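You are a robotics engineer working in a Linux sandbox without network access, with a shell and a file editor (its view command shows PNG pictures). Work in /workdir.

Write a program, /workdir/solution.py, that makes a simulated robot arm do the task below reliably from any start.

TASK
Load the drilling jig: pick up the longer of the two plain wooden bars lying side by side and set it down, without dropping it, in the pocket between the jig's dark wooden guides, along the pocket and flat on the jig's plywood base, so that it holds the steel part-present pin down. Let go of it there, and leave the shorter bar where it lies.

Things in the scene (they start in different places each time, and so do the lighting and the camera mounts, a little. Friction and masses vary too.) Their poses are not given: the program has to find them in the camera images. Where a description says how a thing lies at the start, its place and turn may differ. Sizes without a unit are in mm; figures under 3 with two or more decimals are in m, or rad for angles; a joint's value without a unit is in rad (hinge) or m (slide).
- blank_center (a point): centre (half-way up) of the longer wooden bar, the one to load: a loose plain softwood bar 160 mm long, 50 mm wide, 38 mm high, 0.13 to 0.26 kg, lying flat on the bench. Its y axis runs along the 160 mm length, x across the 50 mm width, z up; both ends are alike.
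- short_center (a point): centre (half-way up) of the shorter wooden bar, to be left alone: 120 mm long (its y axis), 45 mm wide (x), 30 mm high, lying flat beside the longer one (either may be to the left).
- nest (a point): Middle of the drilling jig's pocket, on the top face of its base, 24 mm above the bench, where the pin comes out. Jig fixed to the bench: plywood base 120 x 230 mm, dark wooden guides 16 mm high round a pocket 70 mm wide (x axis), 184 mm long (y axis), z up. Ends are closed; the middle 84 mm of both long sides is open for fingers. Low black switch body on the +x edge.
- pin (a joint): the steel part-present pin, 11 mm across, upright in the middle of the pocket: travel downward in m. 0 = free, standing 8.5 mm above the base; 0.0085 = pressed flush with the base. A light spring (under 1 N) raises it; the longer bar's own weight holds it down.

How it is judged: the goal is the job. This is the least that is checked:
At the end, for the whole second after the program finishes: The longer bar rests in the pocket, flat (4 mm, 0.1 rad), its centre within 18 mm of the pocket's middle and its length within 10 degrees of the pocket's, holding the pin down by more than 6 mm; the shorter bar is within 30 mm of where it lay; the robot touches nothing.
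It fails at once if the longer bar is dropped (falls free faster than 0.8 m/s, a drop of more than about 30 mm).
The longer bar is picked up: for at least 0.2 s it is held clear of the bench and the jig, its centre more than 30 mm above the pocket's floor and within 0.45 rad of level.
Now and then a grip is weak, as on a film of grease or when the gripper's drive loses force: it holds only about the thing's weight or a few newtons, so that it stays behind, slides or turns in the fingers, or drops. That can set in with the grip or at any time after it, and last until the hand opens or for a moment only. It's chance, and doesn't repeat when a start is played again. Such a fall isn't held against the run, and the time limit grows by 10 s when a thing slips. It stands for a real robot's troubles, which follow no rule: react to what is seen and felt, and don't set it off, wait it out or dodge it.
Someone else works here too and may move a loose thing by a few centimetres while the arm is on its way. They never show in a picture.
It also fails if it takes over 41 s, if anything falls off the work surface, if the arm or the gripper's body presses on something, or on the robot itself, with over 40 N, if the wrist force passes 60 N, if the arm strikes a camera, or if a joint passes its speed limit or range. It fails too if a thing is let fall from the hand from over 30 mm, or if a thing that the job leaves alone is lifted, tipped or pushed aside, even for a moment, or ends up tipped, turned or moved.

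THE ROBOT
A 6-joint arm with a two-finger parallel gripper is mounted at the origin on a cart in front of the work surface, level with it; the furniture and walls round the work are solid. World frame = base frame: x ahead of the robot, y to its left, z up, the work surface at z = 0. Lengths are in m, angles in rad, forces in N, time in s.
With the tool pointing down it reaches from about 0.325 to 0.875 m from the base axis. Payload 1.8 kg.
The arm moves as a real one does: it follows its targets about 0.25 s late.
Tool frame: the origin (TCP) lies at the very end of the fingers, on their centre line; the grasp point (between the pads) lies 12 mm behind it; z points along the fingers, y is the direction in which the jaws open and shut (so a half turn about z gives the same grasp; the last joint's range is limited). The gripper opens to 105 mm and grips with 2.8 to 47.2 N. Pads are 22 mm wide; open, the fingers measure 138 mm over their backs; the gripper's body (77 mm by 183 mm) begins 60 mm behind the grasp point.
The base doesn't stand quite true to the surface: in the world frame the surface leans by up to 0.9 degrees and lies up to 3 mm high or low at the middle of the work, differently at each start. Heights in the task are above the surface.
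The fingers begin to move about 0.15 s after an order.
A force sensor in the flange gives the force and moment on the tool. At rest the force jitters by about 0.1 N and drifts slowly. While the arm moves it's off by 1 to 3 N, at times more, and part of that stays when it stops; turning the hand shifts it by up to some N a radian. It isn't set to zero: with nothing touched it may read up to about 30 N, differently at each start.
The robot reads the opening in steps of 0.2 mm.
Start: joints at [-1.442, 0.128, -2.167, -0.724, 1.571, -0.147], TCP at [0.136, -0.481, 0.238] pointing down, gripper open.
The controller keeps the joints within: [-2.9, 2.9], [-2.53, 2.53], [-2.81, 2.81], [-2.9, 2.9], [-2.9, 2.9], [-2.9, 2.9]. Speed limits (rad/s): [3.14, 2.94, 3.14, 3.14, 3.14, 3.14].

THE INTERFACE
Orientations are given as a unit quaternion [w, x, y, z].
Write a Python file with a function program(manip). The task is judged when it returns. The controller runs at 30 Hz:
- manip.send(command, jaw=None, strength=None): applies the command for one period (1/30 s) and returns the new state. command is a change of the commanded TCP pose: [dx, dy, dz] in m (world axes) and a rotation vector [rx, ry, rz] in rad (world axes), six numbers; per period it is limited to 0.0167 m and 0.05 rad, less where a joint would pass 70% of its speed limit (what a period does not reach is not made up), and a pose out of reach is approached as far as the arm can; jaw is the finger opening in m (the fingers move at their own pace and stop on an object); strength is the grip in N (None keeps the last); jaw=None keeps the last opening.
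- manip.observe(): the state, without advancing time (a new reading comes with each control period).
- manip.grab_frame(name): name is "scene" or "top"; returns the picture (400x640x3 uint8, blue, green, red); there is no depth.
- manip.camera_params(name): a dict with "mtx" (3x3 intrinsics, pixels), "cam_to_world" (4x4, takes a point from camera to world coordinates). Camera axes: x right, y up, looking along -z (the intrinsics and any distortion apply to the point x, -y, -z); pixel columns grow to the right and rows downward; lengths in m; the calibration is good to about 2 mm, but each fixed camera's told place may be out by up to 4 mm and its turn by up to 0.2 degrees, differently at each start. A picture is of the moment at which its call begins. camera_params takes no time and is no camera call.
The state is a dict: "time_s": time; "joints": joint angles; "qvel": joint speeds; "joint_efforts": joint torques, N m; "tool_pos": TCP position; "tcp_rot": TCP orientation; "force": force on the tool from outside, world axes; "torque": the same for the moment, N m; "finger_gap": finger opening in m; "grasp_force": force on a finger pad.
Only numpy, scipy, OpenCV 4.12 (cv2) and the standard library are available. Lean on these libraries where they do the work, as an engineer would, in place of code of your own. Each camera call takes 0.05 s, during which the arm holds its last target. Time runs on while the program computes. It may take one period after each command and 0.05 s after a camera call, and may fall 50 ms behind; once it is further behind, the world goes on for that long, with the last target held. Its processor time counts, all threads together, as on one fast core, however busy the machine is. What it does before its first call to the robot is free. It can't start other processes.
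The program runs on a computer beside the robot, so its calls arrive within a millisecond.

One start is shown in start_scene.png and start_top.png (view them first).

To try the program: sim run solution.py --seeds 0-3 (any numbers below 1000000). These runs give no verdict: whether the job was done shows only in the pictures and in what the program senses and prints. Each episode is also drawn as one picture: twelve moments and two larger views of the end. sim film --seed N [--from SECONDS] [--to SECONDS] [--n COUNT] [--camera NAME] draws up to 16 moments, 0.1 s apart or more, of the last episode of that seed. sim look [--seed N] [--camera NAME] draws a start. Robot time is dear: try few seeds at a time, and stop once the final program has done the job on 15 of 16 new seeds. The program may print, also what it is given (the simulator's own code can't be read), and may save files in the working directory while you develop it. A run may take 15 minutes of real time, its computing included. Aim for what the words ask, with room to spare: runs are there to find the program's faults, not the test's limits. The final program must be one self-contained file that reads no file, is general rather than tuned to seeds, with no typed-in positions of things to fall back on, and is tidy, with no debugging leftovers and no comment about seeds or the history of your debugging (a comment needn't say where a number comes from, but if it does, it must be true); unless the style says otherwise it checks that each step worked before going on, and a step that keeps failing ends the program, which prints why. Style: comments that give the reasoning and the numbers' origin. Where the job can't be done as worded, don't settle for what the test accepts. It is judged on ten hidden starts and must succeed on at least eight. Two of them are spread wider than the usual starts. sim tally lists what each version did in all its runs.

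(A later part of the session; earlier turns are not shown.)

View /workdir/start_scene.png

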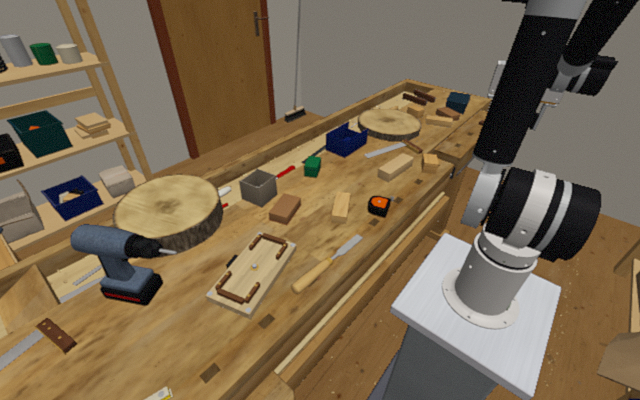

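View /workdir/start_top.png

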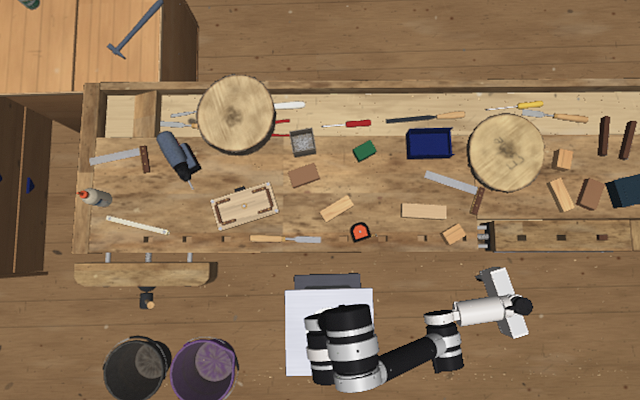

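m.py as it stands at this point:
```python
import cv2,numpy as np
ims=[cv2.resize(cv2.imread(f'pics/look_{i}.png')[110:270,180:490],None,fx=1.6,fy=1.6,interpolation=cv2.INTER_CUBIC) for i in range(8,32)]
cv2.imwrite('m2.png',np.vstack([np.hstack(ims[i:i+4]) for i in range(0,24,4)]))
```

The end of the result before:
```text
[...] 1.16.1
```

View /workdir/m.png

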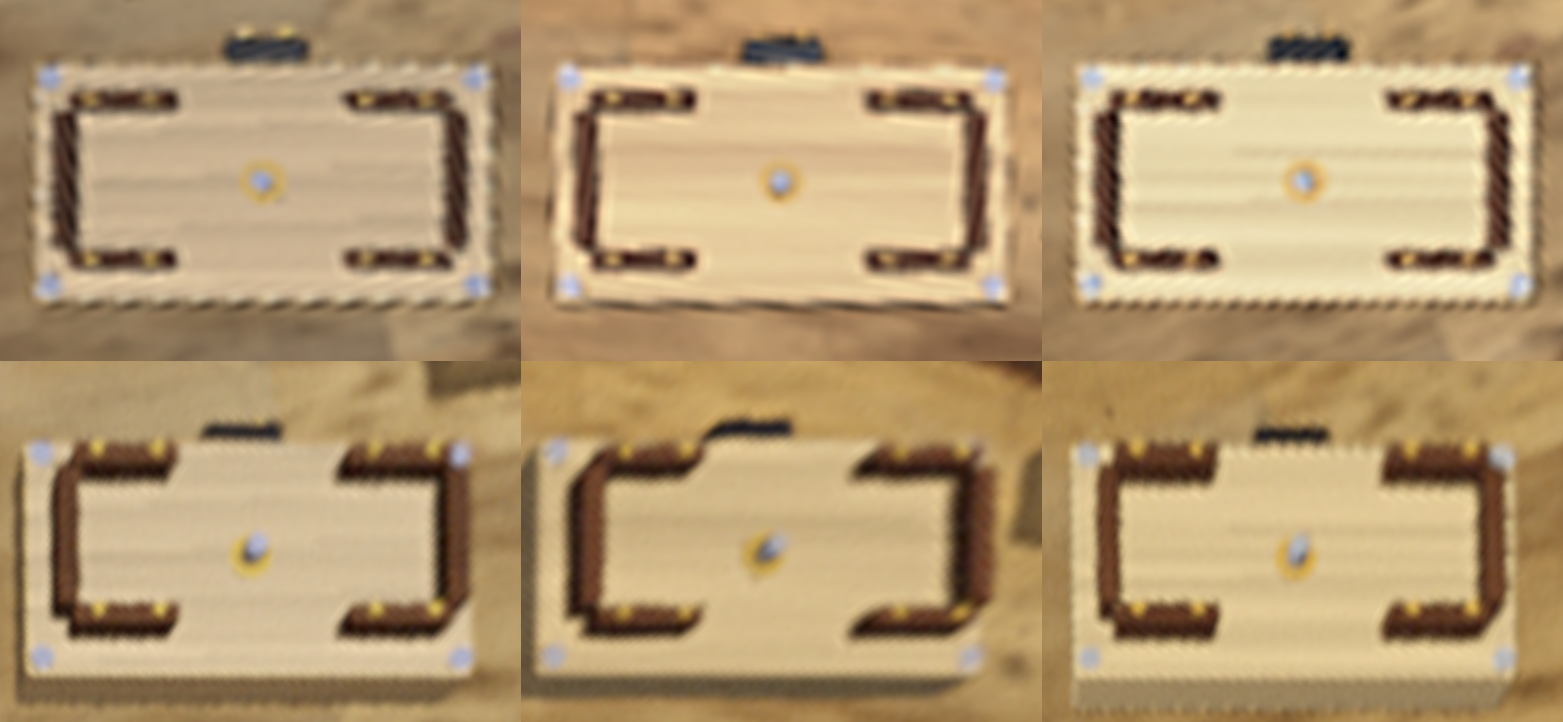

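```bash
cd /workdir; cat > vision.py <<'E'
"""Load the drilling jig: put the longer wooden bar into the jig's pocket.

The plan is a loop of survey, pick, carry, seat, release and survey again.  It
ends when both cameras show the bar lying in the pocket.  A slip or a bar that
someone has moved leads back to the survey.  Units are m, rad, N and s.
"""
from dataclasses import dataclass, replace

import cv2
import numpy as np
from scipy.optimize import differential_evolution
from scipy.spatial.transform import Rotation

cv2.setNumThreads(1)  # all threads' time is charged, so more of them gain nothing

# Sizes from the task description (x across, y along, z up).
LONG_BAR = np.array([0.050, 0.160, 0.038])
SHORT_BAR = np.array([0.045, 0.120, 0.030])
JIG_BASE = np.array([0.120, 0.230, 0.024])
POCKET = np.array([0.070, 0.184, 0.016])
FINGER_SLOT = 0.084
GUIDE_THICKNESS = 0.010  # not in the description: measured in the top picture
REACH = (0.325, 0.875)
UP = np.array([0.0, 0.0, 1.0])


class StepFailed(Exception):
    """A step did not work; the message says why."""


def half_turn(angle):
    """Wrap into +-90 degrees: bars, pocket and jaws all repeat every half turn."""
    return (angle + np.pi / 2) % np.pi - np.pi / 2


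def turn(yaw):
    return Rotation.from_rotvec(yaw * UP).as_matrix()


@dataclass(frozen=True)
class Box:
    """A cuboid in the world, and how well the pictures support it (0 to 1)."""
    size: np.ndarray
    centre: np.ndarray
    yaw: float
    pitch: float = 0.0  # about its own x axis: one end up
    roll: float = 0.0   # about its own y axis: one side up
    score: float = 0.0

    @property
    def axes(self):
        return Rotation.from_euler("ZXY", [self.yaw, self.pitch, self.roll]).as_matrix()

    @property
    def tilt(self):
        return np.hypot(self.pitch, self.roll)

    def local(self, points):
        """World points in the box's level frame (x across, y along, z up)."""
        return (points - self.centre) @ turn(self.yaw)

    def distance(self, points):
        """Horizontal distance from the outline, negative inside."""
        beyond = np.abs(self.local(points)[..., :2]) - self.size[:2] / 2
        return np.linalg.norm(np.maximum(beyond, 0), axis=-1) + np.minimum(beyond.max(-1), 0)


# ---------------------------------------------------------------- vision

# Log colours make contrast independent of the lighting's strength; the offset
# keeps the noise of black pixels from looking like colour.
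LOG_COLOUR = np.log(np.arange(256, dtype=np.float32) + 20)

# The map searched for things: all the arm can reach ahead of the cart, in cells
# a little finer than the top camera's 3.6 mm pixels.
CELL = 0.003
MAP = np.stack(np.meshgrid(np.arange(0.25, REACH[1], CELL), np.arange(-0.65, 0.65, CELL),
                           [0.0], indexing="ij"), -1)[:, :, 0]
PATCH = np.stack(np.meshgrid(*[np.arange(-44, 45) * CELL] * 2, [0.0], indexing="ij"), -1)[:, :, 0]
SEARCH_YAWS = np.radians(np.arange(-90, 90, 5))


class Camera:
    """A fixed camera and its latest picture."""

    def __init__(self, manip, name):
        self.manip, self.name = manip, name
        params = manip.camera_params(name)
        pose = np.array(params["cam_to_world"], float)
        self.position = pose[:3, 3]
        self.matrix = np.asarray(params["mtx"]) @ np.diag([1, -1, -1]) @ pose[:3, :3].T
        self.picture = None

    def grab(self):
        """Take a picture: log blue, green, red and how wood-like each pixel is.

        Wood has clearly more red than blue; the robot is white, grey and black.
        """
        colour = cv2.LUT(self.manip.grab_frame(self.name), LOG_COLOUR)
        wood = np.clip((colour[..., 2] - colour[..., 0] - 0.12) / 0.1, 0, 1)
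        self.picture = np.dstack([colour, wood])

    def project(self, points):
        rays = (points - self.position) @ self.matrix.T
        return (rays[..., :2] / rays[..., 2:]).astype(np.float32)

    def read(self, pixels):
        flat = pixels.reshape(len(pixels), -1, 2)
        values = cv2.remap(self.picture, flat, None, cv2.INTER_LINEAR, borderMode=cv2.BORDER_REPLICATE)
        return values.reshape(*pixels.shape[:-1], 4)

    def sample(self, points):
        return self.read(self.project(points))

    def slope(self, point):
        """Horizontal travel per unit of height along the ray through a point."""
        ray = point - self.position
        return ray[:2] / ray[2]


def maximise(score, spans, generations):
    """Best offsets within +-spans; score takes one row of offsets per trial."""
    spans = np.asarray(spans, float)
    result = differential_evolution(
        lambda trials: -score(trials.T * spans), [(-1, 1)] * len(spans), x0=np.zeros(len(spans)),
        popsize=8, maxiter=generations, mutation=(0.4, 0.9), recombination=0.9, tol=0.002,
        polish=False, vectorized=True, updating="deferred", rng=0)
    return result.x * spans, -result.fun


def map_peaks(response, count, allowed=True):
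    """The best (point, yaw) pairs, 45 mm apart, of response(yaw), an array over MAP."""
    responses = np.array([response(yaw) for yaw in SEARCH_YAWS])
    best = np.where(allowed, responses.max(0), -np.inf).astype(np.float32)
    rows, cols = np.nonzero((best == cv2.dilate(best, np.ones((31, 31)))) & np.isfinite(best))
    order = np.argsort(-best[rows, cols])[:count]
    return [(MAP[r, c], SEARCH_YAWS[responses[:, r, c].argmax()]) for r, c in zip(rows[order], cols[order])]


def on_guide(points):
    """Which points, given in the jig's frame, lie within the guides' plan outline."""
    x, y = np.abs(points[..., 0]), np.abs(points[..., 1])
    past_side, past_end = x - POCKET[0] / 2, y - POCKET[1] / 2
    sides = (past_side > 0) & (past_side < GUIDE_THICKNESS) & (y > FINGER_SLOT / 2) & (past_end < 0)
    ends = (past_end > 0) & (past_end < GUIDE_THICKNESS) & (past_side < 0)
    return sides | ends


def fit_guides(camera, point, yaw, span):
    """Correlate the dark guides with one picture; gives (x, y, yaw) and the correlation."""
    grid = np.stack(np.meshgrid(np.arange(-0.050, 0.051, 0.002), np.arange(-0.108, 0.109, 0.002), [0.0]), -1)[:, :, 0]
    # Seen at a slant the guides' walls are dark too: smear the outline along the ray.
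    lean = np.append(camera.slope(point), 0) @ turn(yaw)
    dark = np.any([on_guide(grid + h * lean) for h in np.linspace(-0.5, 0.5, 9) * POCKET[2]], 0)
    template = cv2.GaussianBlur(-dark.astype(np.float32), (0, 0), 1)
    near = cv2.dilate(dark.astype(np.uint8), np.ones((9, 9))) > 0
    grid, template = grid[near][::3], template[near][::3]
    template = (template - template.mean()) / template.std()

    def correlation(trials):
        turns = Rotation.from_rotvec(np.outer(yaw + trials[:, 2], UP)).as_matrix()
        points = grid @ turns.transpose(0, 2, 1) + (point + trials * [1, 1, 0])[:, None]
        green = camera.sample(points)[..., 1]
        return (green * template).mean(1) / (green.std(1) + 1e-3)

    offset, score = maximise(correlation, [span, span, 0.08], 30)
    return offset + [point[0], point[1], yaw], score


def find_jig(top, scene):
    """Find the empty jig, and shift both cameras so that they agree on it.

    The box returned has the base's size; its centre is the middle of the pocket's floor.
    """
    height = JIG_BASE[2] + POCKET[2] / 2
    green = top.sample(MAP + height * UP)[..., 1].copy()

    def response(yaw):
        local = PATCH @ turn(yaw)
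        base = (np.abs(local[..., :2]) < JIG_BASE[:2] / 2).all(-1)
        guide = on_guide(local)
        kernel = (base / base.sum() - guide / guide.sum()).astype(np.float32)
        # Divided by the local spread, so that black tools do not win by contrast alone.
        return cv2.filter2D(green, -1, kernel) / spread

    spread = np.sqrt(np.maximum(cv2.blur(green ** 2, (55, 55)) - cv2.blur(green, (55, 55)) ** 2, 0)) + 0.05
    seen_top, score = max((fit_guides(top, point + height * UP, yaw, 0.008)
                           for point, yaw in map_peaks(response, 3)), key=lambda fit: fit[1])
    point = np.append(seen_top[:2], height)
    seen_scene, scene_score = fit_guides(scene, point, seen_top[2], 0.025)
    if min(score, scene_score) < 0.6:
        raise StepFailed(f"the jig was not found (correlations {score:.2f}, {scene_score:.2f})")

    # Weighted least squares for x, y and the bench's height error.  The stated
    # limits (4 mm and 0.2 degrees at 1.6 m and 0.9 m; 3 mm and 0.9 degrees for
    # the bench) are taken as about 3.5, 3 and 2.5 mm of standard deviation.
    design = np.vstack([np.column_stack([np.eye(2), -c.slope(point)]) for c in (top, scene)] + [UP])
    seen = np.concatenate([seen_top[:2], seen_scene[:2], [0]])
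    sigma = np.array([0.0035, 0.0035, 0.003, 0.003, 0.0025])
    place = np.linalg.lstsq(design / sigma[:, None], seen / sigma, rcond=None)[0]
    misfit = design @ place - seen
    top.position[:2] += misfit[0:2]
    scene.position[:2] += misfit[2:4]
    return Box(JIG_BASE, place + JIG_BASE[2] * UP, (seen_top[2] + seen_scene[2]) / 2, score=score)


# Corners of a unit cube's +x, +y and +z faces, in order round each face.
FACES = np.array([np.roll([[1, -1, -1], [1, 1, -1], [1, 1, 1], [1, -1, 1]], k, 1) for k in range(3)]) / 2
ALONG_EDGE = np.linspace(0.06, 0.94, 10, dtype=np.float32)[:, None]


def outline_score(camera, size, centres, axes):
    """How well each trial pose of a wooden cuboid explains the picture.

    Just inside a face's edges the colour should be the face's own and just
    outside it should differ.  That holds on a darker or a lighter ground alike.
    Stretches hidden by the robot count neither for nor against.
    """
    eye = np.einsum("ni,nij->nj", camera.position - centres, axes)
    corners = FACES * size * np.sign(eye)[:, None, None]
    corners = camera.project(centres[:, None, None] + corners @ axes.transpose(0, 2, 1)[:, None])
    edges = np.roll(corners, -1, 2) - corners
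    lengths = np.linalg.norm(edges, axis=-1) + 1e-6
    normals = edges[..., ::-1] * np.float32([1, -1]) / lengths[..., None]
    depths = ((corners - corners.mean(2, keepdims=True)) * normals).sum(-1)
    normals *= np.sign(depths)[..., None]
    # A face under 4 pixels thick has no clean colour of its own and counts less.
    weights = lengths * np.clip(np.abs(depths).min(-1, keepdims=True) - 1, 0, 1)

    points = corners[..., None, :] + edges[..., None, :] * ALONG_EDGE
    inside = camera.read(points - normals[..., None, :])
    outside = camera.read(points + normals[..., None, :])
    wood = inside[..., 3] + 1e-6
    colour = np.einsum("nfesc,nfes->nfc", inside[..., :3], wood) / wood.sum((2, 3))[..., None]

    def unlike(samples):
        gap = samples[..., :3] - colour[:, :, None, None]
        gap = np.sqrt(np.einsum("...c,...c->...", gap, gap))
        return gap / (gap + 0.15)  # 0.15: about the faintest contrast of bar against bench

    evidence = ((unlike(outside) - unlike(inside)) * wood * outside[..., 3]).mean(-1)
    return (evidence * weights).sum((1, 2)) / (weights.sum((1, 2)) + 1e-6)


def fit_box(cameras, guess, shift, rise, yaw, pitch=0.0, roll=0.0, generations=30):
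    """Fit a cuboid to the cameras' pictures within the given spans round a guess."""
    spans = np.array([shift, shift, rise, yaw, pitch, roll])
    start = np.array([*guess.centre, guess.yaw, guess.pitch, guess.roll])
    free = np.eye(6)[spans > 0]

    def score(trials):
        poses = start + trials @ free
        axes = Rotation.from_euler("ZXY", poses[:, 3:]).as_matrix()
        return np.mean([outline_score(c, guess.size, poses[:, :3], axes) for c in cameras], 0)

    offset, best = maximise(score, spans[spans > 0], generations)
    pose = start + offset @ free
    return Box(guess.size, pose[:3], *pose[3:], score=best)


def bar_candidates(top, size, allowed, count):
    """Likely places of a bar in the top picture: a rectangle of edges round a plain wooden inside."""
    view = top.sample(MAP + size[2] * UP)
    dx, dy = (cv2.Sobel(view, -1, *order, scale=1 / 8)[..., :3] for order in ((0, 1), (1, 0)))
    # Edge direction as a doubled angle, so that either polarity counts; strong edges saturate.
    energy = (dx * dx + dy * dy).sum(-1)
    cos2, sin2 = (part.sum(-1) / (energy + 0.04 ** 2) for part in (dx * dx - dy * dy, 2 * dx * dy))
    busy = energy / (energy + 0.04 ** 2) + 1 - view[..., 3]
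    patch = PATCH[12:-12, 12:-12]

    def response(yaw):
        beyond = np.abs(patch @ turn(yaw))[..., :2] - size[:2] / 2
        rim = np.exp(-(beyond / CELL) ** 2) * (beyond[..., ::-1] < 0)
        # The ends are short but tell the two bars apart, so they count double.
        outline = (rim[..., 0] - 2 * rim[..., 1]).astype(np.float32)
        inner = (beyond < -2 * CELL).all(-1).astype(np.float32)
        aligned = cos2 * np.float32(np.cos(2 * yaw)) + sin2 * np.float32(np.sin(2 * yaw))
        return (cv2.filter2D(aligned, -1, outline / np.abs(outline).sum())
                - cv2.filter2D(busy, -1, inner / inner.sum()))

    return [Box(size, point + size[2] / 2 * UP, yaw) for point, yaw in map_peaks(response, count, allowed)]
E
cat > tv.py <<'E'
import pickle,glob,time
from vision import *
np.set_printoptions(precision=4,suppress=True)
class M:
    def __init__(s,d): s.d=d
    def camera_params(s,n): return s.d[n][1]
    def grab_frame(s,n): return s.d[n][0]
def draw(im,cam,b,k=4,col=(0,0,255)):
    for sg in(1,-1):
      for f in FACES:
        p=cam.project(b.centre+(f*sg*b.size)@b.axes.T)
        cv2.polylines(im,[np.int32(((p+.5)*k-.5)*16)],True,col,1,cv2.LINE_AA,4)
def crop(im,cam,bs,k=4,r=45):
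    im=cv2.resize(im,None,fx=k,fy=k,interpolation=cv2.INTER_CUBIC)
    for b in bs: draw(im,cam,b,k)
    return cv2.getRectSubPix(im,(2*r*k,2*r*k),tuple(map(float,cam.project(bs[0].centre)*k)))
if __name__=='__main__':
  out=[]
  for f in sorted(glob.glob('data/c_*')):
    d=pickle.load(open(f,'rb'));m=M(d);top,sc=cams=[Camera(m,n) for n in('top','scene')]
    for c in cams:c.grab()
    p0=[c.position.copy() for c in cams]
    t=time.time();jig=find_jig(top,sc);print('jig',jig.centre,jig.yaw,jig.score,time.time()-t,top.position-p0[0],sc.position-p0[1])
    for size in(LONG_BAR,SHORT_BAR):
        t=time.time();cs=bar_candidates(top,size,jig.distance(MAP)>0,4);t1=time.time()
        fs=[fit_box(cams,c,.012,.012,.08) for c in cs]
        print([round(b.score,3) for b in fs],fs[0].centre,fs[0].yaw,t1-t,time.time()-t1)
        if size is LONG_BAR: out.append(np.vstack([crop(d[c.name][0],c,fs[:1],r=38) for c in cams]))
  cv2.imwrite('m.png',np.hstack(out))
  out=[]
  for i in range(8,32):
    d['top']=(cv2.imread(f'pics/look_{i}.png'),pickle.load(open('data/c_0.292410.pkl','rb'))['top'][1]);top=Camera(M(d),'top');top.grab()
    s=[]
    for size in(LONG_BAR,SHORT_BAR):
        s.append([round(float(fit_box([top],c,.012,0,.08).score),2) for c in bar_candidates(top,size,True,4)])
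    print(i,s)
E
OMP_NUM_THREADS=1 python3 tv.py
```

View /workdir/m.png

```text
jig [0.4632 0.2069 0.0247] -0.22353621260818685 0.9102988839149475 1.4403412342071533 [ 0.0015 -0.0006  0.    ] [-0.0011  0.0004  0.    ]
[np.float64(0.534), np.float64(0.132), np.float64(0.148), np.float64(0.1)] [ 0.5614 -0.0022  0.0175] -0.05692025382404165 1.6847302913665771 0.2062227725982666
[np.float64(0.405), np.float64(0.547), np.float64(0.217), np.float64(0.133)] [ 0.5599 -0.0204  0.0217] -0.06050512191448054 1.6951758861541748 0.17535996437072754
jig [0.522  0.073  0.0233] 0.07756542688042271 0.8963063955307007 1.2065389156341553 [0.0016 0.0026 0.    ] [-0.0012 -0.0019  0.    ]
[np.float64(0.604), np.float64(0.125), np.float64(0.11), np.float64(0.125)] [ 0.4103 -0.1907  0.0144] -1.2460282351523255 1.676769733428955 0.23249292373657227
[np.float64(0.444), np.float64(0.56), np.float64(0.13), np.float64(0.154)] [ 0.3935 -0.1974  0.0178] -1.2475264718939758 1.7064828872680664 0.18536686897277832
jig [0.4854 0.1969 0.0224] -0.41359622939228236 0.8995125889778137 1.1779227256774902 [-0.0031  0.0015  0.    ] [ 0.0023 -0.0011  0.    ]
[np.float64(0.502), np.float64(0.136), np.float64(0.119), np.float64(0.239)] [ 0.4603 -0.2609  0.007 ] -0.5556794269714679 1.6827051639556885 0.2040572166442871
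[np.float64(0.414), np.float64(0.46), np.float64(0.146), np.float64(0.152)] [ 0.4723 -0.2451  0.0101] -0.5676695355624009 1.6931838989257812 0.20084095001220703
jig [0.4952 0.1922 0.0241] -0.4879103564958812 0.8905951976776123 1.177546739578247 [-0.0026 -0.0024  0.    ] [0.0019 0.0018 0.    ]
[np.float64(0.537), np.float64(0.121), np.float64(0.093), np.float64(0.117)] [ 0.5521 -0.1485  0.0153] 1.1833118164547172 1.6683425903320312 0.20229768753051758
[np.float64(0.365), np.float64(0.52), np.float64(0.138), np.float64(0.138)] [ 0.5339 -0.1429  0.0195] 1.183436576435739 1.7441837787628174 0.2026224136352539
jig [0.4785 0.3248 0.0251] -0.42467485198056054 0.9262083768844604 1.1815946102142334 [ 0.0011 -0.0023  0.    ] [-0.0008  0.0017  0.    ]
[np.float64(0.549), np.float64(0.159), np.float64(0.198), np.float64(0.136)] [ 0.4909 -0.3376  0.0223] -0.2537189886983375 1.7724652290344238 0.18827056884765625
[np.float64(0.443), np.float64(0.258), np.float64(0.504), np.float64(0.117)] [ 0.486  -0.3552  0.0266] -0.2496868449074513 1.7613091468811035 0.18319177627563477
jig [0.5348 0.2887 0.0247] 0.44181475242806617 0.8988917469978333 1.368159532546997 [ 0.0006 -0.0013  0.    ] [-0.0005  0.0009  0.    ]
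[np.float64(0.591), np.float64(0.214), np.float64(0.115), np.float64(0.144)] [ 0.4431 -0.3195  0.0168] -0.5001414805135558 1.7571873664855957 0.2185516357421875
[np.float64(0.475), np.float64(0.479), np.float64(0.162), np.float64(0.15)] [ 0.4532 -0.3029  0.0178] -0.4801340087987699 1.7587018013000488 0.1984250545501709
8 [[0.58, 0.21, 0.12, 0.18], [0.64, 0.53, 0.18, 0.24]]
9 [[0.71, 0.23, 0.27, 0.12], [0.61, 0.17, 0.25, 0.27]]
10 [[0.64, 0.24, 0.11, 0.17], [0.59, 0.63, 0.18, 0.34]]
11 [[0.6, 0.19, 0.11, 0.12], [0.52, 0.64, 0.31, 0.17]]
12 [[0.56, 0.13, 0.1, 0.06], [0.56, 0.54, 0.26, 0.27]]
13 [[0.58, 0.27, 0.17, 0.13], [0.62, 0.53, 0.17, 0.35]]
14 [[0.58, 0.34, 0.11, 0.16], [0.63, 0.51, 0.33, 0.16]]
15 [[0.71, 0.25, 0.11, 0.1], [0.6, 0.55, 0.18, 0.23]]
16 [[0.58, 0.24, 0.15, 0.24], [0.63, 0.53, 0.34, 0.27]]
17 [[0.68, 0.38, 0.1, 0.15], [0.57, 0.67, 0.19, 0.23]]
18 [[0.6, 0.23, 0.1, 0.17], [0.62, 0.54, 0.34, 0.17]]
19 [[0.66, 0.13, 0.11, 0.19], [0.65, 0.58, 0.25, 0.23]]
20 [[0.55, 0.08, 0.15, 0.11], [0.52, 0.61, 0.2, 0.17]]
21 [[0.48, 0.02, 0.11, 0.16], [0.55, 0.59, 0.28, 0.18]]
22 [[0.51, 0.26, 0.26, 0.1], [0.47, 0.49, 0.17, 0.34]]
23 [[0.62, 0.26, 0.11, 0.12], [0.59, 0.6, 0.14, 0.34]]
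24 [[0.58, 0.14, 0.21, 0.16], [0.59, 0.61, 0.32, 0.16]]
25 [[0.58, 0.35, 0.21, 0.05], [0.5, 0.48, 0.15, 0.28]]
26 [[0.69, 0.22, 0.09, 0.14], [0.55, 0.56, 0.15, 0.36]]
27 [[0.58, 0.24, 0.03, 0.13], [0.58, 0.58, 0.19, 0.3]]
28 [[0.59, 0.24, 0.05, 0.12], [0.58, 0.64, 0.18, 0.19]]
29 [[0.54, 0.24, 0.12, 0.14], [0.63, 0.24, 0.14, 0.52]]
30 [[0.66, 0.16, 0.12, 0.05], [0.6, 0.59, 0.17, 0.35]]
31 [[0.64, 0.16, 0.25, 0.18], [0.58, 0.54, 0.28, 0.21]]
```

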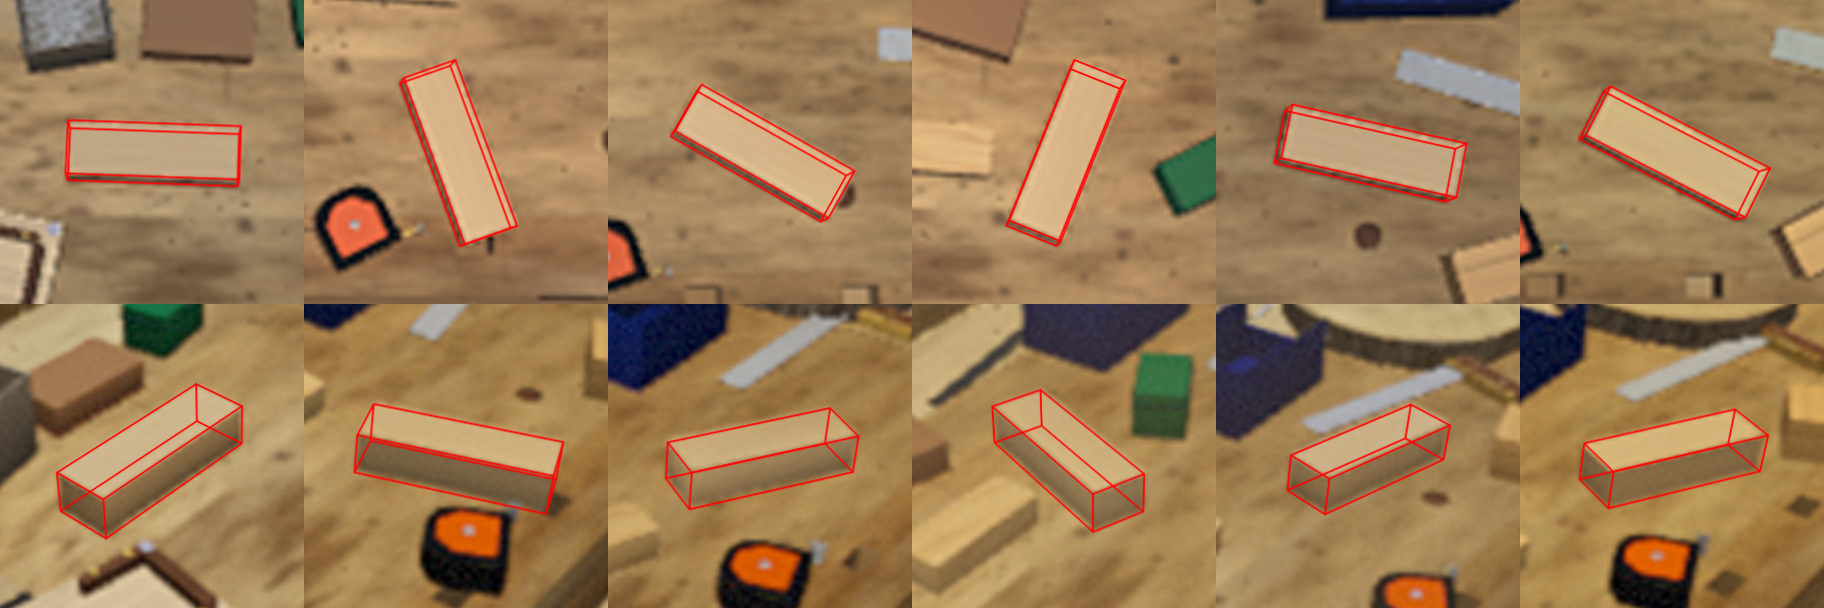

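```bash
cd /workdir; python3 - <<'E'
s=open('vision.py').read()
s=s.replace("import numpy as np\n","import numpy as np\nfrom scipy import fft\n")
a=s.index("# The map searched");b=s.index("class Camera")
s=s[:a]+'''# The map searched for things: all the arm can reach ahead of the cart, in cells
# a little finer than the top camera's 3.6 mm pixels.  216 x 432 suits the FFT.
CELL = 0.003
CELLS = np.stack(np.meshgrid(np.arange(216), np.arange(432), [0], indexing="ij"), -1)[:, :, 0]
MAP = CELLS * CELL + [0.23, -0.648, 0]
# The same grid with its origin in the wrapped-round corner, as a filter kernel needs it.
KERNEL = fft.ifftshift(CELLS - [108, 216, 0], axes=(0, 1)) * CELL
SEARCH_YAWS = np.radians(np.arange(-90, 90, 5))


'''+s[b:]
a=s.index("def map_peaks");b=s.index("def on_guide")
s=s[:a]+'''def filter_bank(kernels):
    """Spectra of kernels(points in the thing's frame, yaw) for every search yaw."""
    return np.array([fft.rfft2(np.float32(kernels(KERNEL @ turn(yaw), yaw))) for yaw in SEARCH_YAWS])


def map_peaks(bank, layers, weight, count):
    """Filter the map's layers; the best (point, yaw) pairs, at least 45 mm apart."""
    responses = fft.irfft2((bank * fft.rfft2(np.float32(layers))).sum(1))
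    best = np.float32(responses.max(0) * weight)
    rows, cols = np.nonzero((best == cv2.dilate(best, np.ones((31, 31)))) & (best != 0))
    order = np.argsort(-best[rows, cols])[:count]
    return [(MAP[r, c], SEARCH_YAWS[responses[:, r, c].argmax()]) for r, c in zip(rows[order], cols[order])]


'''+s[b:]
s=s.replace('''def fit_guides''','''def jig_kernels(points, _yaw):
    """A light base with dark guides."""
    base, guide = (np.abs(points[..., :2]) < JIG_BASE[:2] / 2).all(-1), on_guide(points)
    return [base / base.sum() - guide / guide.sum()]


def bar_kernels(size, points, yaw):
    """Edges along the outline and none inside, for the layers that bar_candidates makes."""
    beyond = np.abs(points[..., :2]) - size[:2] / 2
    rim = np.exp(-(beyond / CELL) ** 2) * (beyond[..., ::-1] < 0)
    # The ends run crosswise, hence the sign.  They tell the two bars apart, so they count double.
    outline = rim[..., 0] - 2 * rim[..., 1]
    outline /= np.abs(outline).sum()
    inner = (beyond < -2 * CELL).all(-1)
    return [outline * np.cos(2 * yaw), outline * np.sin(2 * yaw), inner / -inner.sum()]


# Built at import, before the clock starts.
JIG_BANK = filter_bank(jig_kernels)
LONG_BANK = filter_bank(partial(bar_kernels, LONG_BAR))
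SHORT_BANK = filter_bank(partial(bar_kernels, SHORT_BAR))


def fit_guides''')
s=s.replace("import dataclass, replace\n","import dataclass, replace\nfrom functools import partial\n")
a=s.index("\n    def response(yaw):\n        local");b=s.index("    spread =")
s=s[:a]+"    # The response is divided by the local spread, so that black tools do not win by contrast alone.\n"+s[b:]
s=s.replace("map_peaks(response, 3)","map_peaks(JIG_BANK, [green], 1 / spread, 4)")
s=s.replace("def bar_candidates(top, size, allowed, count)","def bar_candidates(top, size, bank, allowed)")
s=s[:s.index("    patch = PATCH[12")]+'''    peaks = map_peaks(bank, [cos2, sin2, busy], allowed, 3)
    return [Box(size, point + size[2] / 2 * UP, yaw) for point, yaw in peaks]
'''
open('vision.py','w').write(s)
E
cat > task.py <<'E'


def find_long_bar(cameras, near=None):
    """The longer bar: flat on the bench at first, lying anyhow near a given point after a slip."""
    if near is None:
        fits = [fit_box(cameras, guess, 0.012, 0.016, 0.08)
                for guess in bar_candidates(cameras[0], LONG_BAR, LONG_BANK, True)]
    else:
        # It may have come to rest on the jig or another thing, up to 40 mm high, and tilted.
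        allowed = np.linalg.norm((MAP - near)[..., :2], axis=-1) < 0.25
        fits = [fit_box(cameras, replace(guess, centre=guess.centre + 0.02 * UP), 0.022, 0.035, 0.12, 0.45, 0.6, 45)
                for guess in bar_candidates(cameras[0], LONG_BAR, LONG_BANK, allowed)]
    best = max(fits, key=lambda fit: fit.score)
    best = fit_box(cameras, best, 0.004, 0.004, 0.04, *((0, 0) if near is None else (0.08, 0.2)))
    if best.score < SEEN:
        raise StepFailed(f"the longer bar was not found (score {best.score:.2f})")
    return best


def find_short_bar(cameras, bar, jig):
    """The shorter bar, or None if it is hidden.  It only matters as something to keep clear of."""
    allowed = (bar.distance(MAP) > 0.01) & (jig.distance(MAP) > 0.01)
    fits = [fit_box(cameras, guess, 0.012, 0.016, 0.08)
            for guess in bar_candidates(cameras[0], SHORT_BAR, SHORT_BANK, allowed)]
    best = max(fits, key=lambda fit: fit.score)
    return best if best.score > SEEN else None


def find_clutter(top, bar, jig):
    """Points near the bar whose colour is not the bench's: tools and boxes of unknown height."""
    points = MAP[bar.distance(MAP) < 0.12] + CLUTTER_HEIGHT * UP
    blue, green, red, _ = top.sample(points[None])[0].T
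    looks = np.column_stack([green / 0.6, (red - green) / 0.11, (green - blue) / 0.25])
    odd = (np.abs(looks - np.median(looks, 0)) > 1).any(1)
    # 12 mm leaves out the bar's and the jig's own shaded sides.
    return points[odd & (bar.distance(points) > 0.012) & (jig.distance(points) > 0.012)]


def in_pocket(bar, jig):
    """Flat on the floor between the guides.

    The pin is hidden then, but a bar lying flat on the floor has to be holding it
    down.  On the guides it would be 16 mm higher, or tilted by 0.1 rad or more.
    """
    across, along, height = jig.local(bar.centre)
    return (abs(across) < 0.013 and abs(along) < 0.015 and abs(height - LONG_BAR[2] / 2) < 0.005
            and abs(half_turn(bar.yaw - jig.yaw)) < 0.15 and abs(bar.pitch) < 0.06 and abs(bar.roll) < 0.15)


# ---------------------------------------------------------------- motion

PERIOD = 1 / 30
# A hand pose is [x, y, z, yaw, pitch, roll], with the angles those of a bar held
# square in the jaws: the jaws shut along the bar's x and the fingers point down its z.
BAR_TO_TOOL = Rotation.from_matrix([[0, 1, 0], [1, 0, 0], [0, 0, -1]])
FAST, SLOW, CREEP = 0.42, 0.06, 0.02  # m/s: in the clear, beside things, feeling for the floor
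TURN_RATE = 1.3  # rad/s, under the controller's 0.05 rad a period
CONTACT = 7.0    # N: twice the stated error of the force reading in motion
KNOCK = 15.0     # N: the same for fast moves, where the reading is worse


def orientation(pose):
    return Rotation.from_euler("ZXY", pose[3:])


class Arm:
    """Straight-line moves of the hand, watched by the force sensor."""

    def __init__(self, manip):
        self.manip = manip
        self.state = manip.observe()
        self.target = np.zeros(6)
        self.target[3] = self.free_yaw(self.state["tool_pos"]) - self.state["joints"][5]
        self.target = self.pose

    @staticmethod
    def free_yaw(point):
        """The hand's yaw at a point with the last joint in mid-range.

        From the start pose: the first joint trails the point's bearing as for a
        sideways offset of 73 mm, and the hand's yaw is the first joint minus the
        last minus a quarter turn.
        """
        return np.arctan2(point[1], point[0]) - np.arcsin(0.073 / np.hypot(*point[:2])) - np.pi / 2

    def nearest_yaw(self, yaw, point):
        """Of the equivalent yaws, the nearest that keeps the last joint 0.3 rad inside its range."""
        options = yaw + np.pi * np.arange(-3, 4)
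        options = options[np.abs(options - self.free_yaw(point)) < 2.6]
        return options[np.abs(options - self.target[3]).argmin()]

    @property
    def pose(self):
        """The measured pose, its yaw unwrapped to match the target's."""
        tool = Rotation.from_quat(self.state["tcp_rot"], scalar_first=True)
        angles = (tool * BAR_TO_TOOL.inv()).as_euler("ZXY")
        angles[0] += 2 * np.pi * np.round((self.target[3] - angles[0]) / (2 * np.pi))
        return np.concatenate([self.state["tool_pos"], angles])

    @property
    def force(self):
        return np.array(self.state["force"])

    @property
    def holds_bar(self):
        return abs(self.state["finger_gap"] - LONG_BAR[0]) < 0.005

    def step(self, pose=None, jaw=None, strength=None):
        """One control period, towards a pose as far as the controller allows."""
        change = np.zeros(6) if pose is None else pose - self.target
        change /= max(1, np.linalg.norm(change[:3]) / 0.016, np.linalg.norm(change[3:]) / 0.048)
        rotation = orientation(self.target + change) * orientation(self.target).inv()
        self.state = self.manip.send(np.concatenate([change[:3], rotation.as_rotvec()]), jaw, strength)
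        self.target = self.target + change

    def wait(self, seconds, until=lambda: False):
        for _ in range(round(seconds / PERIOD)):
            self.step()
            if until():
                return True
        return False

    def at_rest(self):
        return np.abs(self.state["qvel"]).max() < 0.015

    def move(self, goal, speed=FAST, limit=KNOCK, stop=lambda: False):
        """Go to a pose and come to rest.  False if a push of over limit, or stop(), ended it early."""
        start, bias = self.target, self.force

        def interrupted():
            return np.linalg.norm(self.force - bias) > limit or stop()

        change = goal - start
        cruise = max(np.linalg.norm(change[:3]) / speed, np.linalg.norm(change[3:]) / TURN_RATE)
        # Constant speed smoothed over up to 0.4 s, so that the arm starts and stops gently.
        ramp = np.hanning(3 + round(10 * speed / FAST) + 2)[1:-1]
        rates = np.convolve(np.ones(int(cruise / PERIOD) + 1), ramp)
        for share in np.cumsum(rates) / rates.sum():
            self.step(start + share * change)
            if interrupted():
                break
        else:
            self.wait(0.2, interrupted)
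            if not interrupted():
                self.wait(1.0, lambda: self.at_rest() or interrupted())
            if not interrupted():
                # The controller drops what it cannot do in a period; keep count with it.
                if np.abs((self.pose - self.target) * [1, 1, 1, 0.2, 0.2, 0.2]).max() > 0.004:
                    self.target = self.pose
                return True
        # The target runs 0.25 s ahead of the arm: take it back to where the arm is.
        here = self.pose
        for _ in range(8):
            self.step(here)
        return False

    def travel(self, goal):
        """A move that nothing should get in the way of; a shortfall is made up once."""
        for _ in range(2):
            if not self.move(goal):
                raise StepFailed("the arm met something on its way")
            if np.allclose(self.target, goal):
                return
        raise StepFailed("the arm could not reach its goal")

    def shifted(self, offset):
        return self.target + np.append(offset, np.zeros(3))

    def set_jaw(self, opening, strength=None):
        """Order the fingers and wait until they have stopped."""
        self.step(jaw=opening, strength=strength)
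        self.wait(0.25)  # they begin to move after 0.15 s
        for _ in range(20):
            before = self.state["finger_gap"]
            self.wait(0.1)
            if abs(self.state["finger_gap"] - before) < 0.0003:
                break


# ---------------------------------------------------------------- the job

GRIP = 30.0            # N: some ten times the heaviest bar's weight
GRIP_DEPTH = 0.024     # fingertips below the bar's top: the grasp point is 12 mm behind the tips
FINGER = np.array([0.0165, 0.022])  # thickness, (138 - 105) / 2, and the pads' width
HOVER = 0.025          # fingertips above the bar for the last look before gripping
CARRY_HEIGHT = 0.085   # bar's underside above the bench: over the guides and the boxes nearby
CLUTTER_HEIGHT = 0.03
SEEN = 0.3
GLIMPSED = 0.15
ATTEMPTS = 5


def plan_grasp(bar, short, jig, clutter):
    """(offset along the bar, opening, depth) that leaves the fingers the most room."""
    near = MAP[bar.distance(MAP) < 0.08]
    on_jig = near[jig.distance(near) < 0]
    solids = [on_jig + np.outer(jig.centre[2] + POCKET[2] * on_guide(jig.local(on_jig)), UP)]
    if short is not None:
        solids.append(near[short.distance(near) < 0] + (short.centre[2] + SHORT_BAR[2] / 2) * UP)
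    solids, clutter = ((points - bar.centre) @ bar.axes for points in (np.vstack(solids), clutter))

    def room(points, offset, opening, depth):
        points = points[points[:, 2] > LONG_BAR[2] / 2 - depth - 0.005]
        beyond = np.abs([np.abs(points[:, 0]) - (opening + FINGER[0]) / 2, points[:, 1] - offset]).T - FINGER / 2
        return np.linalg.norm(np.maximum(beyond, 0), axis=1).min(initial=1)

    def merit(grasp):
        offset, opening, depth = grasp
        if room(solids, *grasp) < CELL:
            return -1
        margin = min(room(solids, *grasp), room(clutter, *grasp), (opening - LONG_BAR[0]) / 2)
        return margin - 0.2 * abs(offset) - 0.5 * (GRIP_DEPTH - depth)

    # Offsets stop at 20 mm so that the fingers still fit the jig's 84 mm slots.
    best = max(product((0, -0.01, 0.01, -0.02, 0.02), (0.084, 0.076, 0.068, 0.062), (GRIP_DEPTH, 0.012)), key=merit)
    if merit(best) == -1:
        raise StepFailed("there is no room for the fingers beside the longer bar")
    return best


class Job:
    def __init__(self, manip):
        self.arm = Arm(manip)
        self.cameras = [Camera(manip, name) for name in ("top", "scene")]
        self.look()
        self.jig = find_jig(*self.cameras)
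        self.short = None
        self.bar_near = None  # where the longer bar was last known to be

    def look(self):
        for camera in self.cameras:
            camera.grab()

    def stand_aside(self):
        """Let go, rise and swing to the right, out of both cameras' view of the bar."""
        arm = self.arm
        if arm.state["finger_gap"] < LONG_BAR[0] + 0.005:
            # Only 8 mm a side, as there may be things close by.
            arm.set_jaw(LONG_BAR[0] + 0.016)
        arm.move(arm.shifted(0.07 * orientation(arm.target).apply(UP)), 0.25)
        bearing = np.arctan2(self.bar_near[1], self.bar_near[0]) - 0.7
        point = np.array([0.47 * np.cos(bearing), 0.47 * np.sin(bearing), 0.22])
        middle = arm.free_yaw(point)
        arm.travel(np.array([*point, np.clip(arm.target[3], middle - 2.4, middle + 2.4), 0, 0]))
        self.look()

    def pick(self, bar):
        """Grip the bar, after a last look that it is still where it was."""
        arm, jig = self.arm, self.jig
        if not REACH[0] < np.hypot(*bar.centre[:2]) < REACH[1]:
            raise StepFailed("the longer bar lies out of reach")
        if bar.tilt < 0.1:
            bar = replace(bar, pitch=0.0, roll=0.0)
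        yaw = arm.nearest_yaw(bar.yaw, bar.centre)
        flip = np.cos(yaw - bar.yaw)
        bar = replace(bar, yaw=yaw, pitch=flip * bar.pitch, roll=flip * bar.roll)
        self.short = find_short_bar(self.cameras, bar, jig) or self.short
        clutter = find_clutter(self.cameras[0], bar, jig)

        def above(offset, height):
            tips = bar.centre + bar.axes @ [0, offset, LONG_BAR[2] / 2 + height]
            return np.array([*tips, bar.yaw, bar.pitch, bar.roll])

        offset, opening, depth = plan_grasp(bar, self.short, jig, clutter)
        arm.step(jaw=opening, strength=GRIP)
        arm.travel(above(offset, 0.10))
        arm.travel(above(offset, HOVER))

        self.look()
        now = fit_box(self.cameras, bar, 0.012, 0, 0.12)
        print("hover", now.score, bar.local(now.centre), now.yaw - bar.yaw, offset, opening, depth)  #DBG
        if now.score < GLIMPSED or np.linalg.norm(now.centre - bar.centre) > 0.006 or abs(now.yaw - bar.yaw) > 0.07:
            raise StepFailed("the longer bar has been moved")
        if self.short is not None and bar.distance(self.short.centre) < 0.15:
            short = fit_box(self.cameras, self.short, 0.05, 0, 0.4, generations=45)
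            print("short", short.score, short.centre - self.short.centre)  #DBG
            if short.score > SEEN and bar.distance(short.centre) > 0.01:
                self.short = short
                offset, new_opening, depth = plan_grasp(bar, short, jig, clutter)
                if new_opening != opening:
                    arm.set_jaw(new_opening)
                if not np.allclose(arm.target, above(offset, HOVER)):
                    arm.travel(above(offset, HOVER))

        if not arm.move(above(offset, -depth), SLOW, CONTACT):
            raise StepFailed("the fingers met something on the way down to the bar")
        arm.set_jaw(0.0)
        arm.wait(0.4, lambda: arm.state["grasp_force"] > 0.8 * GRIP)
        if not arm.holds_bar or arm.state["grasp_force"] < 0.5 * GRIP:
            raise StepFailed(f"no firm grip: {arm.state['finger_gap'] * 1000:.0f} mm, {arm.state['grasp_force']:.0f} N")
        return np.array([0, -offset, depth - LONG_BAR[2] / 2])

    def carry(self, goal, speed=FAST):
        """Move with the bar in hand, and stop at once if it is lost."""
        arm = self.arm
        arrived = arm.move(goal, speed, stop=lambda: not arm.holds_bar)
        self.bar_near = arm.pose[:3]
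        if not arm.holds_bar:
            raise StepFailed("the bar slipped out of the fingers")
        return arrived

    def see_held(self, held):
        """The bar as it sits in the hand now; it can slide and turn between the pads, but not sideways."""
        pose = self.arm.pose
        guess = Box(LONG_BAR, pose[:3] + orientation(pose).apply(held), *pose[3:])
        self.look()
        seen = fit_box(self.cameras, guess, 0.008, 0.008, 0.04, 0.1)
        print("held", seen.score, guess.local(seen.centre), seen.yaw - guess.yaw, seen.pitch)  #DBG
        return seen

    def load(self, bar):
        arm, jig = self.arm, self.jig
        held = self.pick(bar)
        height = jig.centre[2] - JIG_BASE[2] + CARRY_HEIGHT + LONG_BAR[2] / 2 - held[2]
        self.carry(np.array([*arm.target[:2], height, arm.target[3], 0, 0]), 0.15)
        self.see_held(held)
        yaw = arm.nearest_yaw(jig.yaw, jig.centre)
        seated = jig.centre + LONG_BAR[2] / 2 * UP
        self.carry(np.array([*(seated - turn(yaw) @ held)[:2], height, yaw, 0, 0]))
        seen = self.see_held(held)
        floor = np.array([*(seated - turn(yaw) @ held), yaw, 0, 0])
        arm.move(floor + [0, 0, 0.022, 0, 0, 0], 0.1, CONTACT)
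        touched = arm.move(floor - [0, 0, 0.01, 0, 0, 0], CREEP, CONTACT)
        print("touch", touched, arm.pose - floor, arm.target - floor)  #DBG

    def run(self):
        for _ in range(ATTEMPTS):
            try:
                bar = find_long_bar(self.cameras, self.bar_near)
                print(self.arm.state["time_s"], "bar", bar, self.jig.local(bar.centre))  #DBG
                if in_pocket(bar, self.jig):
                    return
                self.bar_near = bar.centre
                self.load(bar)
            except StepFailed as reason:
                print(f"{self.arm.state['time_s']:.1f} s: {reason}")
            self.stand_aside()


def program(manip):
    try:
        Job(manip).run()
        print("The longer bar lies in the pocket.")
    except StepFailed as reason:
        print(f"Stopped: {reason}")
E
cat > wrap.txt <<'E'


import pickle
np.set_printoptions(precision=4,suppress=True,linewidth=200)
_program=program
class Rec:
    def __init__(s,m): s.m=m;s.log=[];s.frames=[];s.cp={n:m.camera_params(n) for n in('top','scene')}
    def camera_params(s,n): return s.m.camera_params(n)
    def observe(s): return s.m.observe()
    def send(s,c,jaw=None,strength=None):
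        r=s.m.send(c,jaw,strength);s.log.append(dict(r,cmd=c));return r
    def grab_frame(s,n):
        st=s.m.observe();f=s.m.grab_frame(n);s.frames.append((n,st,f));return f
def program(manip):
    r=Rec(manip)
    try:_program(r)
    finally:
        name='r_%.5f'%r.cp['top']['cam_to_world'][0][3];print(name)
        pickle.dump(dict(log=r.log,frames=r.frames,cp=r.cp),open(f'/workdir/data/{name}.pkl','wb'))
E
sed -i 's/^from functools import partial/&\nfrom itertools import product/' vision.py
sed -i 's/bar_candidates(top,size,jig.distance(MAP)>0,4)/bar_candidates(top,size,LONG_BANK if size is LONG_BAR else SHORT_BANK,True)/; s/bar_candidates(top,size,True,4)/bar_candidates(top,size,LONG_BANK if size is LONG_BAR else SHORT_BANK,True)/; s/,.012,.012,.08/,.012,.016,.08/' tv.py; OMP_NUM_THREADS=1 python3 tv.py | head -22
cat vision.py task.py wrap.txt > dev.py; time sim run dev.py --seeds 0-2
```

```text
jig [0.4631 0.2068 0.0246] -0.22198889942681937 0.9109103679656982 0.33466219902038574 [ 0.0015 -0.0004  0.    ] [-0.0011  0.0003  0.    ]
[np.float64(0.531), np.float64(0.132), np.float64(0.166)] [ 0.5613 -0.0025  0.0173] -0.05923830669624009 0.2530243396759033 0.16272711753845215
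[np.float64(0.426), np.float64(0.548), np.float64(0.22)] [0.562  0.0176 0.0217] -0.04988393401277062 0.06700444221496582 0.11947488784790039
jig [0.522  0.0731 0.0234] 0.0773344579328702 0.8966757655143738 0.15241408348083496 [0.0016 0.0025 0.    ] [-0.0011 -0.0018  0.    ]
[np.float64(0.603), np.float64(0.135), np.float64(0.108)] [ 0.4104 -0.1907  0.0143] -1.2471669066695936 0.06510257720947266 0.16043734550476074
[np.float64(0.445), np.float64(0.561), np.float64(0.14)] [ 0.393  -0.1977  0.0177] -1.2392949245402691 0.06302928924560547 0.13257718086242676
jig [0.4855 0.1965 0.0224] -0.4155191642579238 0.8994245529174805 0.1695270538330078 [-0.0032  0.0014  0.    ] [ 0.0023 -0.001   0.    ]
[np.float64(0.504), np.float64(0.13), np.float64(0.147)] [ 0.4604 -0.2613  0.0064] -0.5565977345807869 0.0635988712310791 0.1622939109802246
[np.float64(0.412), np.float64(0.459), np.float64(0.15)] [ 0.4714 -0.2455  0.011 ] -0.5526652171955221 0.06370115280151367 0.1272871494293213
jig [0.4952 0.1923 0.024 ] -0.4874538254483326 0.8906639814376831 0.1843864917755127 [-0.0027 -0.0024  0.    ] [0.0019 0.0017 0.    ]
[np.float64(0.535), np.float64(0.126), np.float64(0.151)] [ 0.5522 -0.1485  0.0152] 1.1843919195725114 0.0633842945098877 0.18043184280395508
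[np.float64(0.366), np.float64(0.519), np.float64(0.139)] [ 0.5338 -0.1426  0.0201] 1.181940201464903 0.06090092658996582 0.11589241027832031
jig [0.4785 0.3247 0.0252] -0.4237175273482753 0.9260584115982056 0.19005918502807617 [ 0.0011 -0.0024  0.    ] [-0.0008  0.0017  0.    ]
[np.float64(0.547), np.float64(0.146), np.float64(0.132)] [ 0.491  -0.3364  0.023 ] -0.2556622356645788 0.06721973419189453 0.15387177467346191
[np.float64(0.466), np.float64(0.258), np.float64(0.505)] [ 0.4954 -0.3188  0.0278] -0.2384472776913827 0.06496500968933105 0.11511635780334473
jig [0.5348 0.2888 0.0247] 0.44186140732609264 0.898848831653595 0.1510767936706543 [ 0.0007 -0.0012  0.    ] [-0.0005  0.0009  0.    ]
[np.float64(0.596), np.float64(0.146), np.float64(0.082)] [ 0.4433 -0.3192  0.0168] -0.5000275015221376 0.06527256965637207 0.14254999160766602
[np.float64(0.477), np.float64(0.483), np.float64(0.155)] [ 0.4524 -0.3019  0.0188] -0.49993553429437493 0.06117582321166992 0.12359905242919922
8 [[0.58, 0.16, 0.14], [0.53, 0.64, 0.18]]
9 [[0.71, 0.08, 0.23], [0.61, 0.17, 0.26]]
10 [[0.64, 0.24, 0.11], [0.59, 0.63, 0.18]]
11 [[0.6, 0.14, 0.12], [0.53, 0.64, 0.3]]
seed 0: ran (17.87 s, 1.2 s of it while the program computed)
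  peaks (forces smoothed over 0.04 s; joint_speed as a share of its limit): {'wrist_N': 19.4, 'joint_speed': 0.27}
  printed:
    0.0 bar Box(size=array([0.05 , 0.16 , 0.038]), centre=array([ 0.5522, -0.1485,  0.0151]), yaw=np.float64(1.1843973170176456), pitch=np.float64(0.0), roll=np.float64(0.0), score=np.float64(0.5354242920875549)) [ 0.21   -0.2744 -0.0089]
    hover 0.16786786913871765 [-0.0015 -0.0013  0.    ] 0.005091423916109505 0.02 0.084 0.024
    short 0.5195399522781372 [-0.      0.0001  0.    ]
    held 0.15942056477069855 [-0.0044 -0.0087  0.0051] -0.02323098281514513 -0.0035150912368687726
    held 0.28018638491630554 [ 0.0028 -0.0026  0.0005] -0.023152504819526243 -0.012101804600512323
    touch False [ 0.0007 -0.0004  0.0001  0.0004  0.0066 -0.0046] [-0.0005 -0.0007  0.0003 -0.0001  0.0027 -0.0005]
    16.2167 bar Box(size=array([0.05 , 0.16 , 0.038]), centre=array([0.5   , 0.1881, 0.04  ]), yaw=np.float64(-0.4819999832252301), pitch=np.float64(0.020418411134371588), roll=np.float64(-0.044853325696559754), score=np.float64(0.506325900554657)) [ 0.0062 -0.0014  0.0159]
    The longer bar lies in the pocket.
    r_0.29241
seed 1: ran (18.32 s, 1.35 s of it while the program computed)
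  peaks (forces smoothed over 0.04 s; joint_speed as a share of its limit): {'wrist_N': 20.13, 'joint_speed': 0.53}
  printed:
    0.0 bar Box(size=array([0.05 , 0.16 , 0.038]), centre=array([ 0.4433, -0.3192,  0.0169]), yaw=np.float64(-0.5001232524970408), pitch=np.float64(0.0), roll=np.float64(0.0), score=np.float64(0.5960198640823364)) [-0.3427 -0.5105 -0.0077]
    hover 0.39500516653060913 [-0.0001  0.      0.    ] 1.0499913698502894e-05 0 0.084 0.024
    held 0.3713842034339905 [ 0.0016  0.0001 -0.0028] -0.006221158190914622 0.009511956768431662
    held 0.3345145285129547 [ 0.0002 -0.0016  0.0035] -0.007494615070527733 0.011472719635644536
    touch False [ 0.0004 -0.0004 -0.0032  0.0003  0.0021  0.0046] [-0.0007 -0.0008 -0.0033  0.0003  0.0018 -0.0008]
    16.4583 bar Box(size=array([0.05 , 0.16 , 0.038]), centre=array([0.5339, 0.2931, 0.0425]), yaw=np.float64(0.4633726776873604), pitch=np.float64(0.05662217211516966), roll=np.float64(-0.006182167533707172), score=np.float64(0.5426096320152283)) [0.001  0.0042 0.0178]
    The longer bar lies in the pocket.
    r_0.31371
seed 2: stopped at 41.00 s: out of time (41.0 s, 2.61 s of it while the program computed)
  peaks (forces smoothed over 0.04 s; joint_speed as a share of its limit): {'wrist_N': 26.04, 'joint_speed': 0.52}; upsets: ['blank was moved 19 mm at 2.2 s']
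  printed:
    0.0 bar Box(size=array([0.05 , 0.16 , 0.038]), centre=array([ 0.4604, -0.2613,  0.0064]), yaw=np.float64(-0.5565977345807869), pitch=np.float64(0.0), roll=np.float64(0.0), score=np.float64(0.5036348104476929)) [ 0.1619 -0.429  -0.016 ]
    hover 0.10970751941204071 [-0.0124 -0.0006  0.    ] 0.08895124672537058 0 0.084 0.024
    4.2 s: the longer bar has been moved
    7.3167 bar Box(size=array([0.05 , 0.16 , 0.038]), centre=array([ 0.4782, -0.2632,  0.0581]), yaw=np.float64(-0.5239067299746978), pitch=np.float64(0.14743934255566482), roll=np.float64(-0.40501192546388415), score=np.float64(0.4036480784416199)) [ 0.179  -0.4236  0.0358]
    hover 0.20813889801502228 [0.0005 0.0021 0.    ] -0.015177447821176582 0 0.084 0.024
    short 0.4609770178794861 [0. 0. 0.]
    13.7 s: no firm grip: 1 mm, 0 N
    17.6083 bar Box(size=array([0.05 , 0.16 , 0.038]), centre=array([ 0.478 , -0.2697,  0.0069]), yaw=np.float64(-0.5551161034978884), pitch=np.float64(0.007097001507399426), roll=np.float64(-0.026080107777150974), score=np.float64(0.5001999139785767)) [ 0.1814 -0.4296 -0.0155]
    hover 0.31797122955322266 [0.0007 0.     0.    ] -0.004074435796715736 0 0.084 0.024
    short 0.45699119567871094 [ 0. -0.  0.]
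    held 0.2818528711795807 [-0.0008  0.0008 -0.0014] -0.006778086973450392 -0.0029261347746375125
    held 0.20385634899139404 [ 0.0008 -0.0033  0.0054] -0.014465603833311746 -0.015904155801692667
    touch False [ 0.0001 -0.0006 -0.0048  0.0003 -0.0006  0.003 ] [-0.0014 -0.0009 -0.0048 -0.0001  0.003  -0.0016]
    33.3667 bar Box(size=array([0.05 , 0.16 , 0.038]), centre=array([0.491 , 0.1967, 0.036 ]), yaw=np.float64(-0.4079328446369661), pitch=np.float64(0.012709125235492018), roll=np.float64(-0.06355963271991728), score=np.float64(0.42864590883255005)) [0.005  0.0024 0.0136]
    hover 0.24787276983261108 [0.0027 0.0007 0.    ] -0.013102129421095565 0 0.084 0.024
    held 0.2160331904888153 [-0.0002  0.0005  0.0041] -0.02023895742289028 -0.0037984628059005605
    r_0.27457
seed 0 drawn, picture: /workdir/pics/film_9_0.png
seed 1 drawn, picture: /workdir/pics/film_9_1.png
seed 2 drawn, picture: /workdir/pics/film_9_2.png
3 run

real	1m5.310s
user	0m0.029s
sys	0m0.013s
```

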